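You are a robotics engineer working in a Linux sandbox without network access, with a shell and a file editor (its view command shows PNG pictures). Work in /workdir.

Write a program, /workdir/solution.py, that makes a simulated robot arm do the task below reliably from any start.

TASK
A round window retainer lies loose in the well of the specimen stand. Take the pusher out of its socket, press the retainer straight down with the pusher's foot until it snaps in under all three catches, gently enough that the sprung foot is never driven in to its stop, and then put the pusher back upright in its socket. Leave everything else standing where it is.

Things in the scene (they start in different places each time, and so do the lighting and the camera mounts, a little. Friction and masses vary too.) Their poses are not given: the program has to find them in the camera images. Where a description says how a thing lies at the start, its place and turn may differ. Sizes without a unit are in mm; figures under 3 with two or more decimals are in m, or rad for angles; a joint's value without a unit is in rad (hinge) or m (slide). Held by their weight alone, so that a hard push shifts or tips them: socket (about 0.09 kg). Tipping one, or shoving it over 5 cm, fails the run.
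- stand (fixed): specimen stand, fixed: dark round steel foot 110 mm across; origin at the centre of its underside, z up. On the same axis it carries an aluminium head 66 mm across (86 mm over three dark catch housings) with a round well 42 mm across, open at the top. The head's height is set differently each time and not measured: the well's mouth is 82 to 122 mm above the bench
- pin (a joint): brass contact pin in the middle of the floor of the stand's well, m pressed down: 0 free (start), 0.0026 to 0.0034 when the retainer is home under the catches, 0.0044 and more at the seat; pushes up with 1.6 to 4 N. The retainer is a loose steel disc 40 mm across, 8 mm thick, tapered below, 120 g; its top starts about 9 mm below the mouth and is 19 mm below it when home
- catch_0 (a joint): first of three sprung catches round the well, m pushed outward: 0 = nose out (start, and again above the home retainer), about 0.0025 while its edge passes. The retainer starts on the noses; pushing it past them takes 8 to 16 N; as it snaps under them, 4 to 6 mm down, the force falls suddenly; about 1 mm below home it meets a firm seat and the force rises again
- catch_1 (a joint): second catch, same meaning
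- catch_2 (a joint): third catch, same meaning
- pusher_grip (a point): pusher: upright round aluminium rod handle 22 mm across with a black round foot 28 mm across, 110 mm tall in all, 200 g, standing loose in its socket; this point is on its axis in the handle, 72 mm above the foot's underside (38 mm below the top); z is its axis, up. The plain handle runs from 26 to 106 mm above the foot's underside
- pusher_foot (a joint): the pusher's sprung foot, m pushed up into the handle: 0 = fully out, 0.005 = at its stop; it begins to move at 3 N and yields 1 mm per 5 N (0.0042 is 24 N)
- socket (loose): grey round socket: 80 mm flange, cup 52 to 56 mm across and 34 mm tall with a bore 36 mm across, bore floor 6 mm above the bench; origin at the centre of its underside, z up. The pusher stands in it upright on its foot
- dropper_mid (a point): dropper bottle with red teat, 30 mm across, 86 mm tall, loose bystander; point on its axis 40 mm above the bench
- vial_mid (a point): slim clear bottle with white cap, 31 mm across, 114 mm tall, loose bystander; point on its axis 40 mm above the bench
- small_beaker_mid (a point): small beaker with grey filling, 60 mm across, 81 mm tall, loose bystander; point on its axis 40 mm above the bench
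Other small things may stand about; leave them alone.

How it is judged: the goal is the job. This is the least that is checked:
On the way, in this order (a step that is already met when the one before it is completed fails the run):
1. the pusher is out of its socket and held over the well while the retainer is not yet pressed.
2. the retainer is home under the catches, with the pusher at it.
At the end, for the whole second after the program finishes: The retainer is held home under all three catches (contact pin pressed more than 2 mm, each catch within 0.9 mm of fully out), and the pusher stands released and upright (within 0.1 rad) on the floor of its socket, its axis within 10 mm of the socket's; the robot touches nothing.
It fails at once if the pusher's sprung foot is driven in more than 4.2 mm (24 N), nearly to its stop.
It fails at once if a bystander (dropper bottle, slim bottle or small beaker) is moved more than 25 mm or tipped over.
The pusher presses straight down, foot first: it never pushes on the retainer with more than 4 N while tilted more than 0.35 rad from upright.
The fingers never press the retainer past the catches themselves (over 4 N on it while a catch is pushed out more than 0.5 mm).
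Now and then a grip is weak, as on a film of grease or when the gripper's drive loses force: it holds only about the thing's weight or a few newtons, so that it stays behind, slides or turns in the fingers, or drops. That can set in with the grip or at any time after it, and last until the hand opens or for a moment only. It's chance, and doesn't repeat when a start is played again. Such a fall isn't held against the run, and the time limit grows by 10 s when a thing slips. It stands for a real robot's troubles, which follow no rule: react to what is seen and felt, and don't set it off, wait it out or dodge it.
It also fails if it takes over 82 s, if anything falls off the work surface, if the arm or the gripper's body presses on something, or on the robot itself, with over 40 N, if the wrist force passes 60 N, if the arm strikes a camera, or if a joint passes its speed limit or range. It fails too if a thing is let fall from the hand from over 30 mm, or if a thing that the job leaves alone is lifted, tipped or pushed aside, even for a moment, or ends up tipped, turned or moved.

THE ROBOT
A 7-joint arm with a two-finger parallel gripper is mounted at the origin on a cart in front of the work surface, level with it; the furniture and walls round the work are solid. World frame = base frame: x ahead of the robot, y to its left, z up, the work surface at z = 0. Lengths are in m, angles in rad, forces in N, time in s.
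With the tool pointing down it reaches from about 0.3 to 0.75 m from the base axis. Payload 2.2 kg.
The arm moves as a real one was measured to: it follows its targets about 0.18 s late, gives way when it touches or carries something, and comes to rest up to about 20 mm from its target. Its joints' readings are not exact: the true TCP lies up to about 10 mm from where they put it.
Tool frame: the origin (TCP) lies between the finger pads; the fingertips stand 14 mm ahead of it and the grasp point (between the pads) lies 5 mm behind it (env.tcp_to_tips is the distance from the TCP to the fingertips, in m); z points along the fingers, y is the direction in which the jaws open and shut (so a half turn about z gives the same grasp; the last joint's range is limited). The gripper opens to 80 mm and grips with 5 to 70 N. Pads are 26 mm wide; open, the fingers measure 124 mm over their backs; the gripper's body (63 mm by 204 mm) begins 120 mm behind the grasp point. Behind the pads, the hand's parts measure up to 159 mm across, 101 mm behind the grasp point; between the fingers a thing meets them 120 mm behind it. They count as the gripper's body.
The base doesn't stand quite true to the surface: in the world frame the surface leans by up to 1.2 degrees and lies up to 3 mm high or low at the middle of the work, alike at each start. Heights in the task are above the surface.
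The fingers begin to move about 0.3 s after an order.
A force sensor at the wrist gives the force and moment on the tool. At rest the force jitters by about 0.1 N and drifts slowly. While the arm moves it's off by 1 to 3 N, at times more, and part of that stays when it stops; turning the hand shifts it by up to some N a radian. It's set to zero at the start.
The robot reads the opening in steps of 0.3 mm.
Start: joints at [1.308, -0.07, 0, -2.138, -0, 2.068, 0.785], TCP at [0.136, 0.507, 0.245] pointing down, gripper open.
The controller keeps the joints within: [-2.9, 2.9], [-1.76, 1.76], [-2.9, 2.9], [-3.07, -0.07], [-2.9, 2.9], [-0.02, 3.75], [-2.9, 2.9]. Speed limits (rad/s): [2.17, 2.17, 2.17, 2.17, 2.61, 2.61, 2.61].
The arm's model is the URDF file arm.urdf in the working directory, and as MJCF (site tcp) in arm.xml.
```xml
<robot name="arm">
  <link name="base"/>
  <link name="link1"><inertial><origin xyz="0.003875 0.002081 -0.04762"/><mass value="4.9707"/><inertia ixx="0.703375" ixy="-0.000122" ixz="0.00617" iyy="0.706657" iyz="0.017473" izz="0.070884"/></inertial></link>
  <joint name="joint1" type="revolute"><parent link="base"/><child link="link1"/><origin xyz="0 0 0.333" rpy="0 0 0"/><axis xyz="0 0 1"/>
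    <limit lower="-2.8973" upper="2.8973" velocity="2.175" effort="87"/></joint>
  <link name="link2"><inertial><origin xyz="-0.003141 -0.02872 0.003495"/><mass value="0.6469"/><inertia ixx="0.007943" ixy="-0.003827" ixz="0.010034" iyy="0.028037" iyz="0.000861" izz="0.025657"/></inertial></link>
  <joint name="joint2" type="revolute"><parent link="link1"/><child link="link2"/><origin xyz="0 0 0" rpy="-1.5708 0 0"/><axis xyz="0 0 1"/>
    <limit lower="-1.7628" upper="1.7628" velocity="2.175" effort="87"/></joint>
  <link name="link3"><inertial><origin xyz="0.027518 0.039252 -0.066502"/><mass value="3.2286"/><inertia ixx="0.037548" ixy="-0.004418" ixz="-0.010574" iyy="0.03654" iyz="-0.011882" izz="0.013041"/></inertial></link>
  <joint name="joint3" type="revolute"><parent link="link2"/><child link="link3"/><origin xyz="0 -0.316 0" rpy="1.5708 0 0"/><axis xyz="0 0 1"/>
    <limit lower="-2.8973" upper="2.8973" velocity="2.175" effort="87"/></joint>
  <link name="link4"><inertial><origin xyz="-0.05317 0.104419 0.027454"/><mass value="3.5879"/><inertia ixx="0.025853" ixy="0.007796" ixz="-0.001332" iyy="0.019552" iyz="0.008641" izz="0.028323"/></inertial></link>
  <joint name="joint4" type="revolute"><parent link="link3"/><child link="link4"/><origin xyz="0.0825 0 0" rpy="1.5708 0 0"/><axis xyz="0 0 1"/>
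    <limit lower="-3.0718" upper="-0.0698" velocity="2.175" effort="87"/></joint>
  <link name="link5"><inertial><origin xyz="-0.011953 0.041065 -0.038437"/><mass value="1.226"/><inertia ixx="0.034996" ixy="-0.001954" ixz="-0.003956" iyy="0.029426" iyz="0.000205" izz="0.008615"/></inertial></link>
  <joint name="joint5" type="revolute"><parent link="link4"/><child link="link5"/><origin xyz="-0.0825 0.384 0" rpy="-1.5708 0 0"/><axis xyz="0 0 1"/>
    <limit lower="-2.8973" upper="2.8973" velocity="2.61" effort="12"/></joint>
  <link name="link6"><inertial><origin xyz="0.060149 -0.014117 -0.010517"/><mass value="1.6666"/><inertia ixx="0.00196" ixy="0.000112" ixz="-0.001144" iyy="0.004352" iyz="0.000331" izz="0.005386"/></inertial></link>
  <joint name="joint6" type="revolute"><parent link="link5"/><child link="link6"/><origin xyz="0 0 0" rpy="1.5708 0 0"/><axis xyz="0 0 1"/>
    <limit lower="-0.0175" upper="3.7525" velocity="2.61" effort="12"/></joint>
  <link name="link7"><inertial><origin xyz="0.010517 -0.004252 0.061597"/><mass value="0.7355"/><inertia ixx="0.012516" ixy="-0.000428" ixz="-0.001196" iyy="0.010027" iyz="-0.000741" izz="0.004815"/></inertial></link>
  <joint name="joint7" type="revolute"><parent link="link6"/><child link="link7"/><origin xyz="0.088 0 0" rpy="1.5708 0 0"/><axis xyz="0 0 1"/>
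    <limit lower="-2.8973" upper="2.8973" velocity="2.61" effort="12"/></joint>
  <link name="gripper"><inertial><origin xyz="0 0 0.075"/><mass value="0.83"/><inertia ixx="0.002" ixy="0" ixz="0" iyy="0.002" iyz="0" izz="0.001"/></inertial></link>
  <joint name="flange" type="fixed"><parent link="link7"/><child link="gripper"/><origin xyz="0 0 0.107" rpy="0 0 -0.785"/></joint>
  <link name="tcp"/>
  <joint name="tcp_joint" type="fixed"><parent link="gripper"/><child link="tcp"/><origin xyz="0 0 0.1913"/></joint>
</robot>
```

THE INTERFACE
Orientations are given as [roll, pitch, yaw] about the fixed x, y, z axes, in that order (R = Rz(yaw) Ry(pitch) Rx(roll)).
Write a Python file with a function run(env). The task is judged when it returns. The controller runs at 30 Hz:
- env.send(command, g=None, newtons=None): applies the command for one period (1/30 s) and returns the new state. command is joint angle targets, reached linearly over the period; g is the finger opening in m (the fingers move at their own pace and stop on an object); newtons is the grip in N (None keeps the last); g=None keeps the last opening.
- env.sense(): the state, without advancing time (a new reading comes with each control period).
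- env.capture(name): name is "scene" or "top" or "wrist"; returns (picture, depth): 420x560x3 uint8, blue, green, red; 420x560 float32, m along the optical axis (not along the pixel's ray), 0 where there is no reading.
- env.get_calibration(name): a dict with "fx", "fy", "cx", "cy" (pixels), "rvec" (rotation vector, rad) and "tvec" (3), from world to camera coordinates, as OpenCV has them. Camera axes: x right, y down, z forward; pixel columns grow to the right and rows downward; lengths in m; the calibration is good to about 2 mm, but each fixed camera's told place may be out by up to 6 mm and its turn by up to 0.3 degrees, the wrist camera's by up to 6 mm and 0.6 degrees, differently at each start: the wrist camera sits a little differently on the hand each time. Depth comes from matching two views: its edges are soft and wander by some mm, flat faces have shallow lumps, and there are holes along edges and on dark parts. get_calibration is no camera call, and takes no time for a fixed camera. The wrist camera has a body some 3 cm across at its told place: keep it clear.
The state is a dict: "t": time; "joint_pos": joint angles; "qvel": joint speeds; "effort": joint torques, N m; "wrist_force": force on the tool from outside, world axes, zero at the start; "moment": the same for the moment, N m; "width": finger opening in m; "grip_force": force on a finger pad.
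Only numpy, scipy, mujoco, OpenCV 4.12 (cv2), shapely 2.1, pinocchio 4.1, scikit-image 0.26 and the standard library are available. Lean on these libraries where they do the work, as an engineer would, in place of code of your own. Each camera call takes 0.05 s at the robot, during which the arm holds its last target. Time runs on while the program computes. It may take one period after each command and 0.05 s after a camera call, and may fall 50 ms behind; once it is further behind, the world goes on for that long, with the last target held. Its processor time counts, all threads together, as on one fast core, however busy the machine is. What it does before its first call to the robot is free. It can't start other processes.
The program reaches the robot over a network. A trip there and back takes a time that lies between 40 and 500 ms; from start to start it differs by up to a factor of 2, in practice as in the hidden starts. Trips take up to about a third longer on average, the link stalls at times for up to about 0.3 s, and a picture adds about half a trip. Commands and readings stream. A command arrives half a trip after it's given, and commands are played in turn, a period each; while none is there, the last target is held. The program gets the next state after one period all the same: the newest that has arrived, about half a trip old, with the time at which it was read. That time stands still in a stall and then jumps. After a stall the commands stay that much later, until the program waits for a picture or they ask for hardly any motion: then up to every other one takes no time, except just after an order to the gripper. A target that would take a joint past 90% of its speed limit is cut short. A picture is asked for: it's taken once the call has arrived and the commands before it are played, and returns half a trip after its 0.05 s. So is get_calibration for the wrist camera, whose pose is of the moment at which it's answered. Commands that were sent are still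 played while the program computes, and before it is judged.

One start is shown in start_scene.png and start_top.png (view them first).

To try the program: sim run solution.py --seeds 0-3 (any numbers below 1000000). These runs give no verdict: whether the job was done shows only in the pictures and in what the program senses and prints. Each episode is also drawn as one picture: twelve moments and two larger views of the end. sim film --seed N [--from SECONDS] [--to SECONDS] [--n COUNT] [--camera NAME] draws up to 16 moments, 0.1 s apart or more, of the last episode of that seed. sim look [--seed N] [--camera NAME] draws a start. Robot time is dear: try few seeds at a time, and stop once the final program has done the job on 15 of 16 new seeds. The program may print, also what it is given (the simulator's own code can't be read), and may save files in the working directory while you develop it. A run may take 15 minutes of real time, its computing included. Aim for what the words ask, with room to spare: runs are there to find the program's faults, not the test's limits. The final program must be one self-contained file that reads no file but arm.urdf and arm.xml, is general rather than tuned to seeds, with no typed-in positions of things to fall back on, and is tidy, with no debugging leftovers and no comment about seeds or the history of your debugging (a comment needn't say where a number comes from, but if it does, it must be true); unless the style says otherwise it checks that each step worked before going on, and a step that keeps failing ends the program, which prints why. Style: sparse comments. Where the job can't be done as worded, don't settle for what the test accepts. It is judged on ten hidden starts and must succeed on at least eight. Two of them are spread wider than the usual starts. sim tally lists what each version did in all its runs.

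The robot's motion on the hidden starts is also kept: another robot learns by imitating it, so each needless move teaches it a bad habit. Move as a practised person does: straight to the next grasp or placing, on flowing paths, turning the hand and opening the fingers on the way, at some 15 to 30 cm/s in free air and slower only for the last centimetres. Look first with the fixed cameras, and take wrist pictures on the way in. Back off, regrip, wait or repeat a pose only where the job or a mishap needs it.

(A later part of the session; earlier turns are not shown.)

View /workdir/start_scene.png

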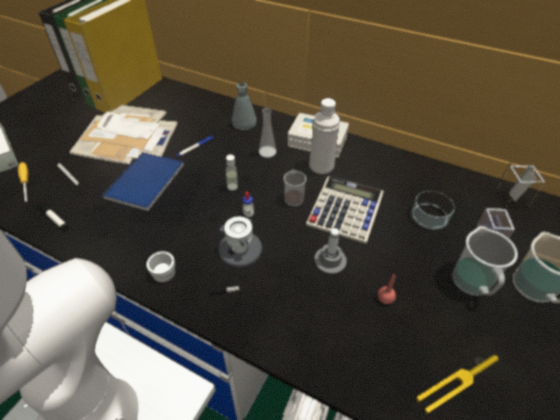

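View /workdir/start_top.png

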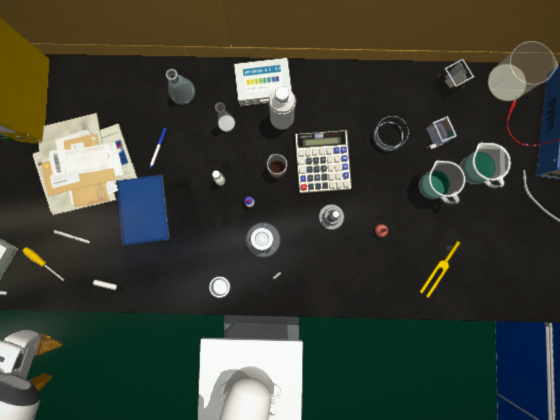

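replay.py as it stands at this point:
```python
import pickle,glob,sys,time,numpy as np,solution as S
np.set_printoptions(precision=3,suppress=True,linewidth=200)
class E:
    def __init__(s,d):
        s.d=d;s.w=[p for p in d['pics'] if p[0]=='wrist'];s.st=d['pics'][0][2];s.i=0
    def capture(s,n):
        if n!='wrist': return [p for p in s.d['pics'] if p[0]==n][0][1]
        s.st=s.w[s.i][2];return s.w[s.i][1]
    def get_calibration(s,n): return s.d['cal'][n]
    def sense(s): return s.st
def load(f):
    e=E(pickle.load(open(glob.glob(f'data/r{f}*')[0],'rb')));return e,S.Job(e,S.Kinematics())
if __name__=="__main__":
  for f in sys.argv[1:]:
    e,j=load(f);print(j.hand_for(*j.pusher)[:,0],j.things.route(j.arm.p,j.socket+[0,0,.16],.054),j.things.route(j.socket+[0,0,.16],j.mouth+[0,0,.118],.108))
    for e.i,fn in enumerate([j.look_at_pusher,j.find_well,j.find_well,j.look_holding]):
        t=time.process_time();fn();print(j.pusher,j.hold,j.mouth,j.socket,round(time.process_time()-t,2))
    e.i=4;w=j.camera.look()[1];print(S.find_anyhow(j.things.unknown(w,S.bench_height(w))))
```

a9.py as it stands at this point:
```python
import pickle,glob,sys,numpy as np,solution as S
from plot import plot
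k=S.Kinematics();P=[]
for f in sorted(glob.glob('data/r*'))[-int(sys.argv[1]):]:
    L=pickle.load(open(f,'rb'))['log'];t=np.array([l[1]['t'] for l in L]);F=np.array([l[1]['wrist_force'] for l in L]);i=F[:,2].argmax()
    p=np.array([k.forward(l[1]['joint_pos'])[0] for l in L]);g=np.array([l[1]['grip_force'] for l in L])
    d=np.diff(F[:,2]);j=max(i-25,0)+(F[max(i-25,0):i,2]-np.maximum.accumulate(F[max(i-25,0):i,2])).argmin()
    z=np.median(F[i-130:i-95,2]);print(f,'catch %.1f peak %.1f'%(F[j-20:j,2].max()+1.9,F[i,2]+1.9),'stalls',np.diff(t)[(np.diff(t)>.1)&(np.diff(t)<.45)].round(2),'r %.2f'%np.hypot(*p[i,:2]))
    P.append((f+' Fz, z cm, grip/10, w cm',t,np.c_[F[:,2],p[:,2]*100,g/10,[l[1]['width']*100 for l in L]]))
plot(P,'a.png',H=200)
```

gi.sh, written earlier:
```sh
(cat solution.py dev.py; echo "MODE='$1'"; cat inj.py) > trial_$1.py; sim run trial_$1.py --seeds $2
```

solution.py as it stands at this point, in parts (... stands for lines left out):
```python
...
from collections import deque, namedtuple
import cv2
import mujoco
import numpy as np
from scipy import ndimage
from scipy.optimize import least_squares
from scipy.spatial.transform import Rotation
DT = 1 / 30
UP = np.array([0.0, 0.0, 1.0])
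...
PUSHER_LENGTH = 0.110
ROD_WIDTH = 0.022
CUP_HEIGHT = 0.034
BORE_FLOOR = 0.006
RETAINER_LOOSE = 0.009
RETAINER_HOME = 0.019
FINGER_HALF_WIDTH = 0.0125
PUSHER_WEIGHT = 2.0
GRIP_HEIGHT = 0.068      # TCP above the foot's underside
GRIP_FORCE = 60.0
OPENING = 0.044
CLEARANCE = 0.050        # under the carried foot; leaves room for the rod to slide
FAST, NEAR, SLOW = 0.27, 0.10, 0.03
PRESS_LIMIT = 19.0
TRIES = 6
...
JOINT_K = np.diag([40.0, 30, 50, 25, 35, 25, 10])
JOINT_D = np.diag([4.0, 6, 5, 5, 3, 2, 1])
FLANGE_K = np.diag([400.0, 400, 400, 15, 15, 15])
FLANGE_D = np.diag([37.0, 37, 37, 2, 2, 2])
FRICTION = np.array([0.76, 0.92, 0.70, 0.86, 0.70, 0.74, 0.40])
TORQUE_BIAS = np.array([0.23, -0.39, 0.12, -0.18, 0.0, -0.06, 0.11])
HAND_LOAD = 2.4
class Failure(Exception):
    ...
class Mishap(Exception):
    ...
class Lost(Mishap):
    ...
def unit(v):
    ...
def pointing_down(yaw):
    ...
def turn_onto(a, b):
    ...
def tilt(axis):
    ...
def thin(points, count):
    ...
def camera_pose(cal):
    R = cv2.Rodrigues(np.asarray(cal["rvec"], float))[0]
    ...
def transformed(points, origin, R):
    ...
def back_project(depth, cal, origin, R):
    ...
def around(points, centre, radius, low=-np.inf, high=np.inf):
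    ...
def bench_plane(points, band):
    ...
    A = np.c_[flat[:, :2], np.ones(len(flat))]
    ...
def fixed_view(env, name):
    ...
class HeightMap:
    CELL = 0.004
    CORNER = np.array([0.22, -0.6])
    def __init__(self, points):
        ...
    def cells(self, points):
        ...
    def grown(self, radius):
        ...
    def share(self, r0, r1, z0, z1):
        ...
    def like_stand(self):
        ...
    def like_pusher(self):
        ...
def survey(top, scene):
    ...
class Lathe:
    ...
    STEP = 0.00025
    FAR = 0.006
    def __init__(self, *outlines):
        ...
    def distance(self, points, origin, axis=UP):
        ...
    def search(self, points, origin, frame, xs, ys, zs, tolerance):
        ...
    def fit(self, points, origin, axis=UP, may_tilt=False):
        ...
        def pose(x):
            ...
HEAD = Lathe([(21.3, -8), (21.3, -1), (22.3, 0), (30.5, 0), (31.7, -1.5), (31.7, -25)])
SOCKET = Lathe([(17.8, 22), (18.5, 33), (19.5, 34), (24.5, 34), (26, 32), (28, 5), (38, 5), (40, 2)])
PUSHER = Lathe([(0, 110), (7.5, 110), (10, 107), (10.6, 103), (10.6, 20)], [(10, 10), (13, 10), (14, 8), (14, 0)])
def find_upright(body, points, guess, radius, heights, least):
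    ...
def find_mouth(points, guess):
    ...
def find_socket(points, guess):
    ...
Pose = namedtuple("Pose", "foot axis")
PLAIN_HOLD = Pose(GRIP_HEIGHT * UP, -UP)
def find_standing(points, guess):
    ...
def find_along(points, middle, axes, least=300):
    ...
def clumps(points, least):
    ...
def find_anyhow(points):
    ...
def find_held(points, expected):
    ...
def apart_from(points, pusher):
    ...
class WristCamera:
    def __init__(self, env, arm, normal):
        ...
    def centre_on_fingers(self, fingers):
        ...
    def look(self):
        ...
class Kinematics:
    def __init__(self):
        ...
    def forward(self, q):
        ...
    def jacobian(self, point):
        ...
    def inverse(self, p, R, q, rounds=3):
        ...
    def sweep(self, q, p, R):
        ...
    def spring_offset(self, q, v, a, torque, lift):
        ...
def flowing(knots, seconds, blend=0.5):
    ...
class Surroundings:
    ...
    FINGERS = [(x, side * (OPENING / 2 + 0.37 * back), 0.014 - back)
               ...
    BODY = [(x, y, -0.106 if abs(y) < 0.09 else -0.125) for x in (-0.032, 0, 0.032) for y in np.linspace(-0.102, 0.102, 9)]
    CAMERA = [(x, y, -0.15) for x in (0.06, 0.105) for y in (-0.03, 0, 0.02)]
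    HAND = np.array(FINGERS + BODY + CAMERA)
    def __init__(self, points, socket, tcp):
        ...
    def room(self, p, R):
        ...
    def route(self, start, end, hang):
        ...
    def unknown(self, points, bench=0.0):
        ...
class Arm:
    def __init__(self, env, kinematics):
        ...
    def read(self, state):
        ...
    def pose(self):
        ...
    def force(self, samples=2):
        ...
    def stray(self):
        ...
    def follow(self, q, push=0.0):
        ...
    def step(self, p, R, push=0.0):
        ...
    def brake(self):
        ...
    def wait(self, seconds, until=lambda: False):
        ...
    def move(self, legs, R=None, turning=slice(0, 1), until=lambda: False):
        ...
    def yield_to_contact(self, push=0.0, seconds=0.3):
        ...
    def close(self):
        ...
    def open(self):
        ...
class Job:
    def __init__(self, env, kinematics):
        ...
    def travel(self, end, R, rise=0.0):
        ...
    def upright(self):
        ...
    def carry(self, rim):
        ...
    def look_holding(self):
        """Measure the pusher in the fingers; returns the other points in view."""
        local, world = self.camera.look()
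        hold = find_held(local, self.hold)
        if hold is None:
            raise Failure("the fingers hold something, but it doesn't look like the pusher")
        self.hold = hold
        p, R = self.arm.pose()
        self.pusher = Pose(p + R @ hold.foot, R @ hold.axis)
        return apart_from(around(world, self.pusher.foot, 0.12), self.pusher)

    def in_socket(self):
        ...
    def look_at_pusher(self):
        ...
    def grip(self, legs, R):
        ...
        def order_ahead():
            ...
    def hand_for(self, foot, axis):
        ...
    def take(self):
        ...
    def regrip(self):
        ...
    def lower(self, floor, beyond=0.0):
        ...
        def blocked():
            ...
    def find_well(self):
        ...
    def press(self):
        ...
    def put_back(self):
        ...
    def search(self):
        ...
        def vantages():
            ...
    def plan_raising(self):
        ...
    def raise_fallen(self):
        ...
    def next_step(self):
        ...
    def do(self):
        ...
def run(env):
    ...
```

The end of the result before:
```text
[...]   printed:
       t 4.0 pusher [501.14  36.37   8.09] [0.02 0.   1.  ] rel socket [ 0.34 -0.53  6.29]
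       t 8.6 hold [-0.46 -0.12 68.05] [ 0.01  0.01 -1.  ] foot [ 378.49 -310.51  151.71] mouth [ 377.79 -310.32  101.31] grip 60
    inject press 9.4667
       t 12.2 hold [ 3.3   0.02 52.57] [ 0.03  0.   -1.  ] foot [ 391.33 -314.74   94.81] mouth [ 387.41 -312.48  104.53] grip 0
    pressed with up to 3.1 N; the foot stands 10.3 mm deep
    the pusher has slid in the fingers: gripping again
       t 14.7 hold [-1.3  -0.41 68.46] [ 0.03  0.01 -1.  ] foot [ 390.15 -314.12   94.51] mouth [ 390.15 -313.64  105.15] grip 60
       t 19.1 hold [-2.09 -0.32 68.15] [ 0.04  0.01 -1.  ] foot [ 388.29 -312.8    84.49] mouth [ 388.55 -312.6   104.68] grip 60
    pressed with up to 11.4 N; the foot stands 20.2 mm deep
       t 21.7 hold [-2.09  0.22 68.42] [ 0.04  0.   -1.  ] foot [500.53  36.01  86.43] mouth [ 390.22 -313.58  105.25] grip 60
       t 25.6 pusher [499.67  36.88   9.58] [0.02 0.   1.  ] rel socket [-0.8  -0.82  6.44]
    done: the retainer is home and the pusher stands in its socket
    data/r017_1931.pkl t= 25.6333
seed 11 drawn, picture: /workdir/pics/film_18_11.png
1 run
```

```bash
cd /workdir; cat > e5.py <<'E'
exec(open("ed.py").read())
rep('''            raise Failure("the fingers hold something, but it doesn't look like the pusher")''','''            self.arm.wait(0.8)  # empty fingers shut meanwhile, which raises Lost
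            raise Mishap("the fingers hold something that doesn't look like the pusher")''')
save()
E
python3 e5.py; cat > a11.py <<'E'
from replay import *
import cv2
np.set_printoptions(precision=1,suppress=True,linewidth=200)
k=S.Kinematics();ims=[]
for f in list(range(8,15))+[16,17]:
    d=pickle.load(open(glob.glob('data/r%03d*'%f)[0],'rb'));L=d['log'];g=np.array([l[1]['grip_force'] for l in L]);i=np.flatnonzero(g>30)[-1]
    ref=k.forward(L[i-8][2])[0]
    print(f,[((k.forward(L[i-n][1]['joint_pos'])[0]-ref)*1e3) for n in(30,22,14,2,-8)],L[i-2][1]['wrist_force']-L[i-30][1]['wrist_force'])
    ims.append(cv2.resize(d['pics'][-1][1][0][110:290,220:380],None,fx=2.4,fy=2.4,interpolation=cv2.INTER_CUBIC))
    if f==16: print([(round(l[1]['t'],2),round(l[1]['grip_force']),round(l[1]['width']*1e3,1)) for l in L if 14<l[1]['t']<20][::3])
ims.append(ims[0]*0);cv2.imwrite('w.png',np.vstack([np.hstack(ims[:5]),np.hstack(ims[5:])]))
E
python3 a11.py | sed 's/array//g'; sh gi.sh drop 9; sh gi.sh dropback 12
```

View /workdir/w.png

```text
8 [([-0.1, -0.1, 27.3]), ([-0.1, -0.1, 11. ]), ([-0.1, -0.1,  2.6]), ([ 0.1, -0.2,  1.8]), ([-0.3, -0. ,  1.1])] [-0.7 -0.1  3.9]
9 [([-0.1, -0.3, 24.9]), ([-0.1, -0.2,  9.6]), ([-0.1, -0.2,  1.7]), ([ 0.1, -0.3,  1.6]), ([ 0.1, -0.3,  0.9])] [-1.5  0.8  3.9]
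10 [([-0.2, -0.6, 24.8]), ([-0.3, -0.7,  9.6]), ([-0.2, -0.7,  2.1]), ([-0.1, -0.7,  2.1]), ([ 0. , -0.7,  1.2])] [-0.7 -0.6  4.6]
11 [([-0.3, -0.3, 29.2]), ([-0.5, -0.3, 12.8]), ([-0.5, -0.2,  2.5]), ([-0.2, -0.2,  1.6]), ([-0.2, -0.1,  1.1])] [-0.5 -0.4  3.7]
12 [([ 0. , -0.4, 22.9]), ([-0.2, -0.9,  7.6]), ([ 0.2, -0.9,  2.4]), ([ 0.2, -0.9,  2.4]), ([ 0.2, -0.9,  1.3])] [-1.3 -0.6  4.5]
13 [([ 0. , -0.1, 25.7]), ([-0.1, -0.1, 11. ]), ([-0.1, -0.1,  2.8]), ([ 0.2, -0.3,  2.5]), ([-0.3, -0. ,  1.3])] [ 0.1 -0.2  2.6]
14 [([ 0. , -0.8, 25.6]), ([ 0. , -0.7,  9.8]), ([ 0. , -0.7,  2.5]), ([ 0.2, -0.7,  1.6]), ([-0. , -0.8,  1. ])] [0.  0.9 2.3]
16 [([-0.5, -0.7, 22.5]), ([-0.6, -0.5,  8.3]), ([-0.3, -0.4,  1.7]), ([-0.2, -0.5,  1.7]), ([-0.2, -0.5,  1.2])] [-1.1 -0.1  3.9]
[(14.03, 0, 43.9), (14.14, 0, 43.9), (14.24, 0, 39.2), (14.34, 0, 30.0), (14.39, 0, 25.0), (14.51, 60, 19.0), (14.63, 61, 17.7), (14.73, 27, 18.6), (14.84, 27, 18.6), (14.93, 27, 18.6), (14.99, 27, 18.6), (15.14, 27, 18.6), (15.24, 27, 18.6), (15.32, 27, 18.6), (15.42, 27, 18.6), (15.53, 27, 18.6), (15.62, 27, 18.6), (15.72, 27, 18.6), (15.84, 27, 18.6), (15.94, 27, 18.6), (16.51, 27, 18.6), (16.59, 27, 18.6), (16.71, 27, 18.6), (16.82, 27, 18.6), (16.92, 27, 18.6), (17.01, 27, 18.6), (17.12, 27, 18.6), (17.22, 27, 18.6), (17.28, 27, 18.6), (17.43, 27, 18.6), (17.5, 27, 18.6), (17.62, 27, 18.6), (17.73, 27, 18.6), (17.82, 27, 18.6), (17.91, 27, 18.6), (18.02, 27, 18.6), (18.12, 27, 18.6), (18.21, 27, 18.6), (18.31, 27, 18.6), (18.43, 27, 18.6), (18.51, 27, 18.6), (18.62, 27, 18.6), (18.69, 27, 18.6), (18.8, 27, 18.6), (18.92, 27, 18.6), (19.02, 60, 17.1), (19.12, 60, 17.1), (19.21, 60, 17.1), (19.31, 60, 17.1), (19.43, 60, 17.1), (19.5, 60, 17.1), (19.61, 60, 17.1), (19.73, 60, 17.1), (19.82, 60, 17.1), (19.91, 60, 17.1)]
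17 [([ 0.1, -0.5, 26.5]), ([-0.1, -0.3, 10.5]), ([ 0. , -0.2,  2.5]), ([ 0.4, -0.4,  2.3]), ([-0.1, -0.4,  1.1])] [-0.6  0.2  2.6]
seed 9: ran (44.32 s, 1.03 s of it while the program computed)
  peaks (forces smoothed over 0.04 s; joint_speed as a share of its limit): {'wrist_N': 9.72, 'joint_speed': 0.7}
  printed:
       t 4.7 pusher [ 441.01 -115.56   10.52] [ 0.01 -0.    1.  ] rel socket [-0.89 -0.42  6.38]
    inject drop 7.35
    mishap: the pusher slipped out of the fingers
       t 14.4 pusher [524.4    9.52  16.21] [-0.03 -1.   -0.03] rel socket [ 82.5  124.66  12.07]
       t 14.8 pusher [524.49   9.8   17.79] [-0.03 -1.   -0.03] rel socket [ 82.59 124.94  13.65]
       t 21.1 hold [40.64 -0.28 55.04] [-0.71  0.01 -0.71] foot [ 441.15 -119.53   90.89] mouth [454.    84.    81.64] grip 60
       t 25.0 pusher [ 441.1  -124.46   11.23] [ 0.   -0.01  1.  ] rel socket [-0.49 -1.4   6.04]
       t 28.0 pusher [ 438.13 -129.01   11.51] [ 0.01 -0.    1.  ] rel socket [-0.41 -2.58  6.33]
       t 32.1 hold [ 0.08 -0.15 68.73] [ 0.01  0.01 -1.  ] foot [454.83  83.1  130.86] mouth [454.    84.    81.64] grip 60
       t 36.7 hold [-0.22 -0.33 68.5 ] [ 0.02  0.01 -1.  ] foot [453.21  78.61  70.24] mouth [452.28  78.98  89.81] grip 60
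    pressed with up to 9.8 N; the foot stands 20.1 mm deep
       t 38.9 hold [ 0.15 -0.57 68.75] [ 0.01  0.01 -1.  ] foot [ 438.23 -127.02   89.01] mouth [454.95  79.82  90.95] grip 60
       t 42.8 pusher [ 439.41 -127.23   12.33] [-0.   -0.01  1.  ] rel socket [ 0.92 -0.63  6.36]
    done: the retainer is home and the pusher stands in its socket
    data/r018_1983.pkl t= 42.7917
seed 9 drawn, picture: /workdir/pics/film_19_9.png
1 run
seed 12: ran (28.5 s, 0.38 s of it while the program computed)
  peaks (forces smoothed over 0.04 s; joint_speed as a share of its limit): {'wrist_N': 9.59, 'joint_speed': 0.41}
  printed:
       t 4.8 pusher [ 427.2  -218.73   13.68] [ 0.01 -0.01  1.  ] rel socket [0.93 1.6  5.84]
       t 9.2 hold [-0.04 -0.43 68.07] [ 0.01  0.01 -1.  ] foot [581.45  87.9  150.06] mouth [581.14  88.16 100.08] grip 60
       t 13.6 hold [-0.28 -0.05 67.92] [ 0.02  0.   -1.  ] foot [581.1   80.03  92.56] mouth [580.52  80.87 113.2 ] grip 60
    pressed with up to 9.0 N; the foot stands 20.6 mm deep
    inject dropback 14.5083
    mishap: the pusher slipped out of the fingers
       t 19.6 pusher [505.98 -74.16   8.7 ] [-0.  0.  1.] rel socket [ 79.71 146.17   0.86]
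       t 23.3 hold [ 0.05 -0.93 68.8 ] [ 0.01  0.01 -1.  ] foot [ 426.06 -219.57   90.83] mouth [582.27  80.89 113.68] grip 60
       t 27.0 pusher [ 425.63 -220.81   15.74] [-0.  0.  1.] rel socket [-0.38 -0.89  5.81]
    done: the retainer is home and the pusher stands in its socket
    data/r019_2005.pkl t= 27.1167
seed 12 drawn, picture: /workdir/pics/film_20_12.png
1 run
```

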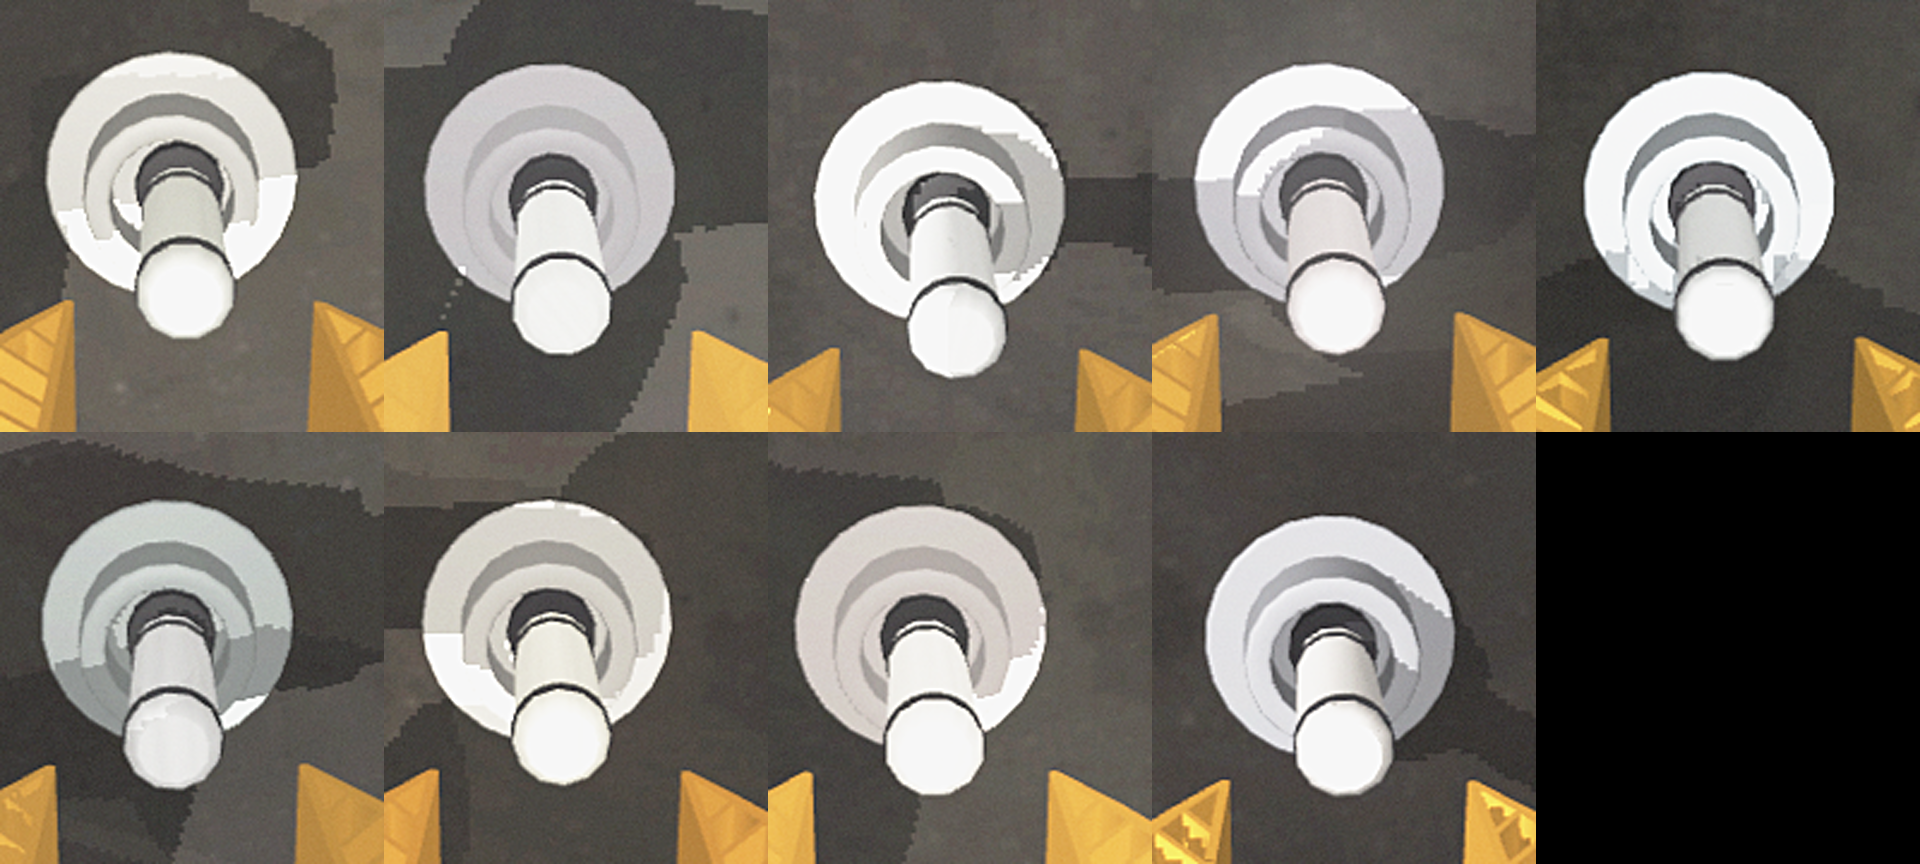

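```bash
cd /workdir; python3 a9.py 6; sim film --seed 9 --from 7.2 --to 27 --n 16 --camera scene; python3 - <<'E'
import pickle,glob,cv2,numpy as np
d=pickle.load(open(glob.glob('data/r018*')[0],'rb'))
ims=[x[1][0] for x in d['pics'] if x[0]=='wrist'][:8]
cv2.imwrite('w.png',np.vstack([np.hstack(ims[:4]),np.hstack(ims[4:8])]))
E
ls -t pics | head -3; cp pics/$(ls -t pics | head -1) b.png
```

View /workdir/a.png

View /workdir/b.png

View /workdir/w.png

```text
data/r014_1865.pkl catch 10.0 peak 12.7 stalls [0.27 0.45 0.17] r 0.48
data/r015_1888.pkl catch 3.0 peak 4.0 stalls [] r 0.43
data/r016_1890.pkl catch 9.9 peak 12.9 stalls [0.25 0.11 0.14 0.16] r 0.57
data/r017_1931.pkl catch 9.7 peak 12.5 stalls [0.38 0.4  0.12 0.19 0.45] r 0.50
data/r018_1983.pkl catch 9.2 peak 12.0 stalls [0.12 0.1 ] r 0.46
data/r019_2005.pkl catch 9.4 peak 12.3 stalls [0.19 0.45 0.42 0.38 0.41 0.42] r 0.58
picture: /workdir/pics/part_0_9.png
part_0_9.png
film_20_12.png
film_19_9.png
```

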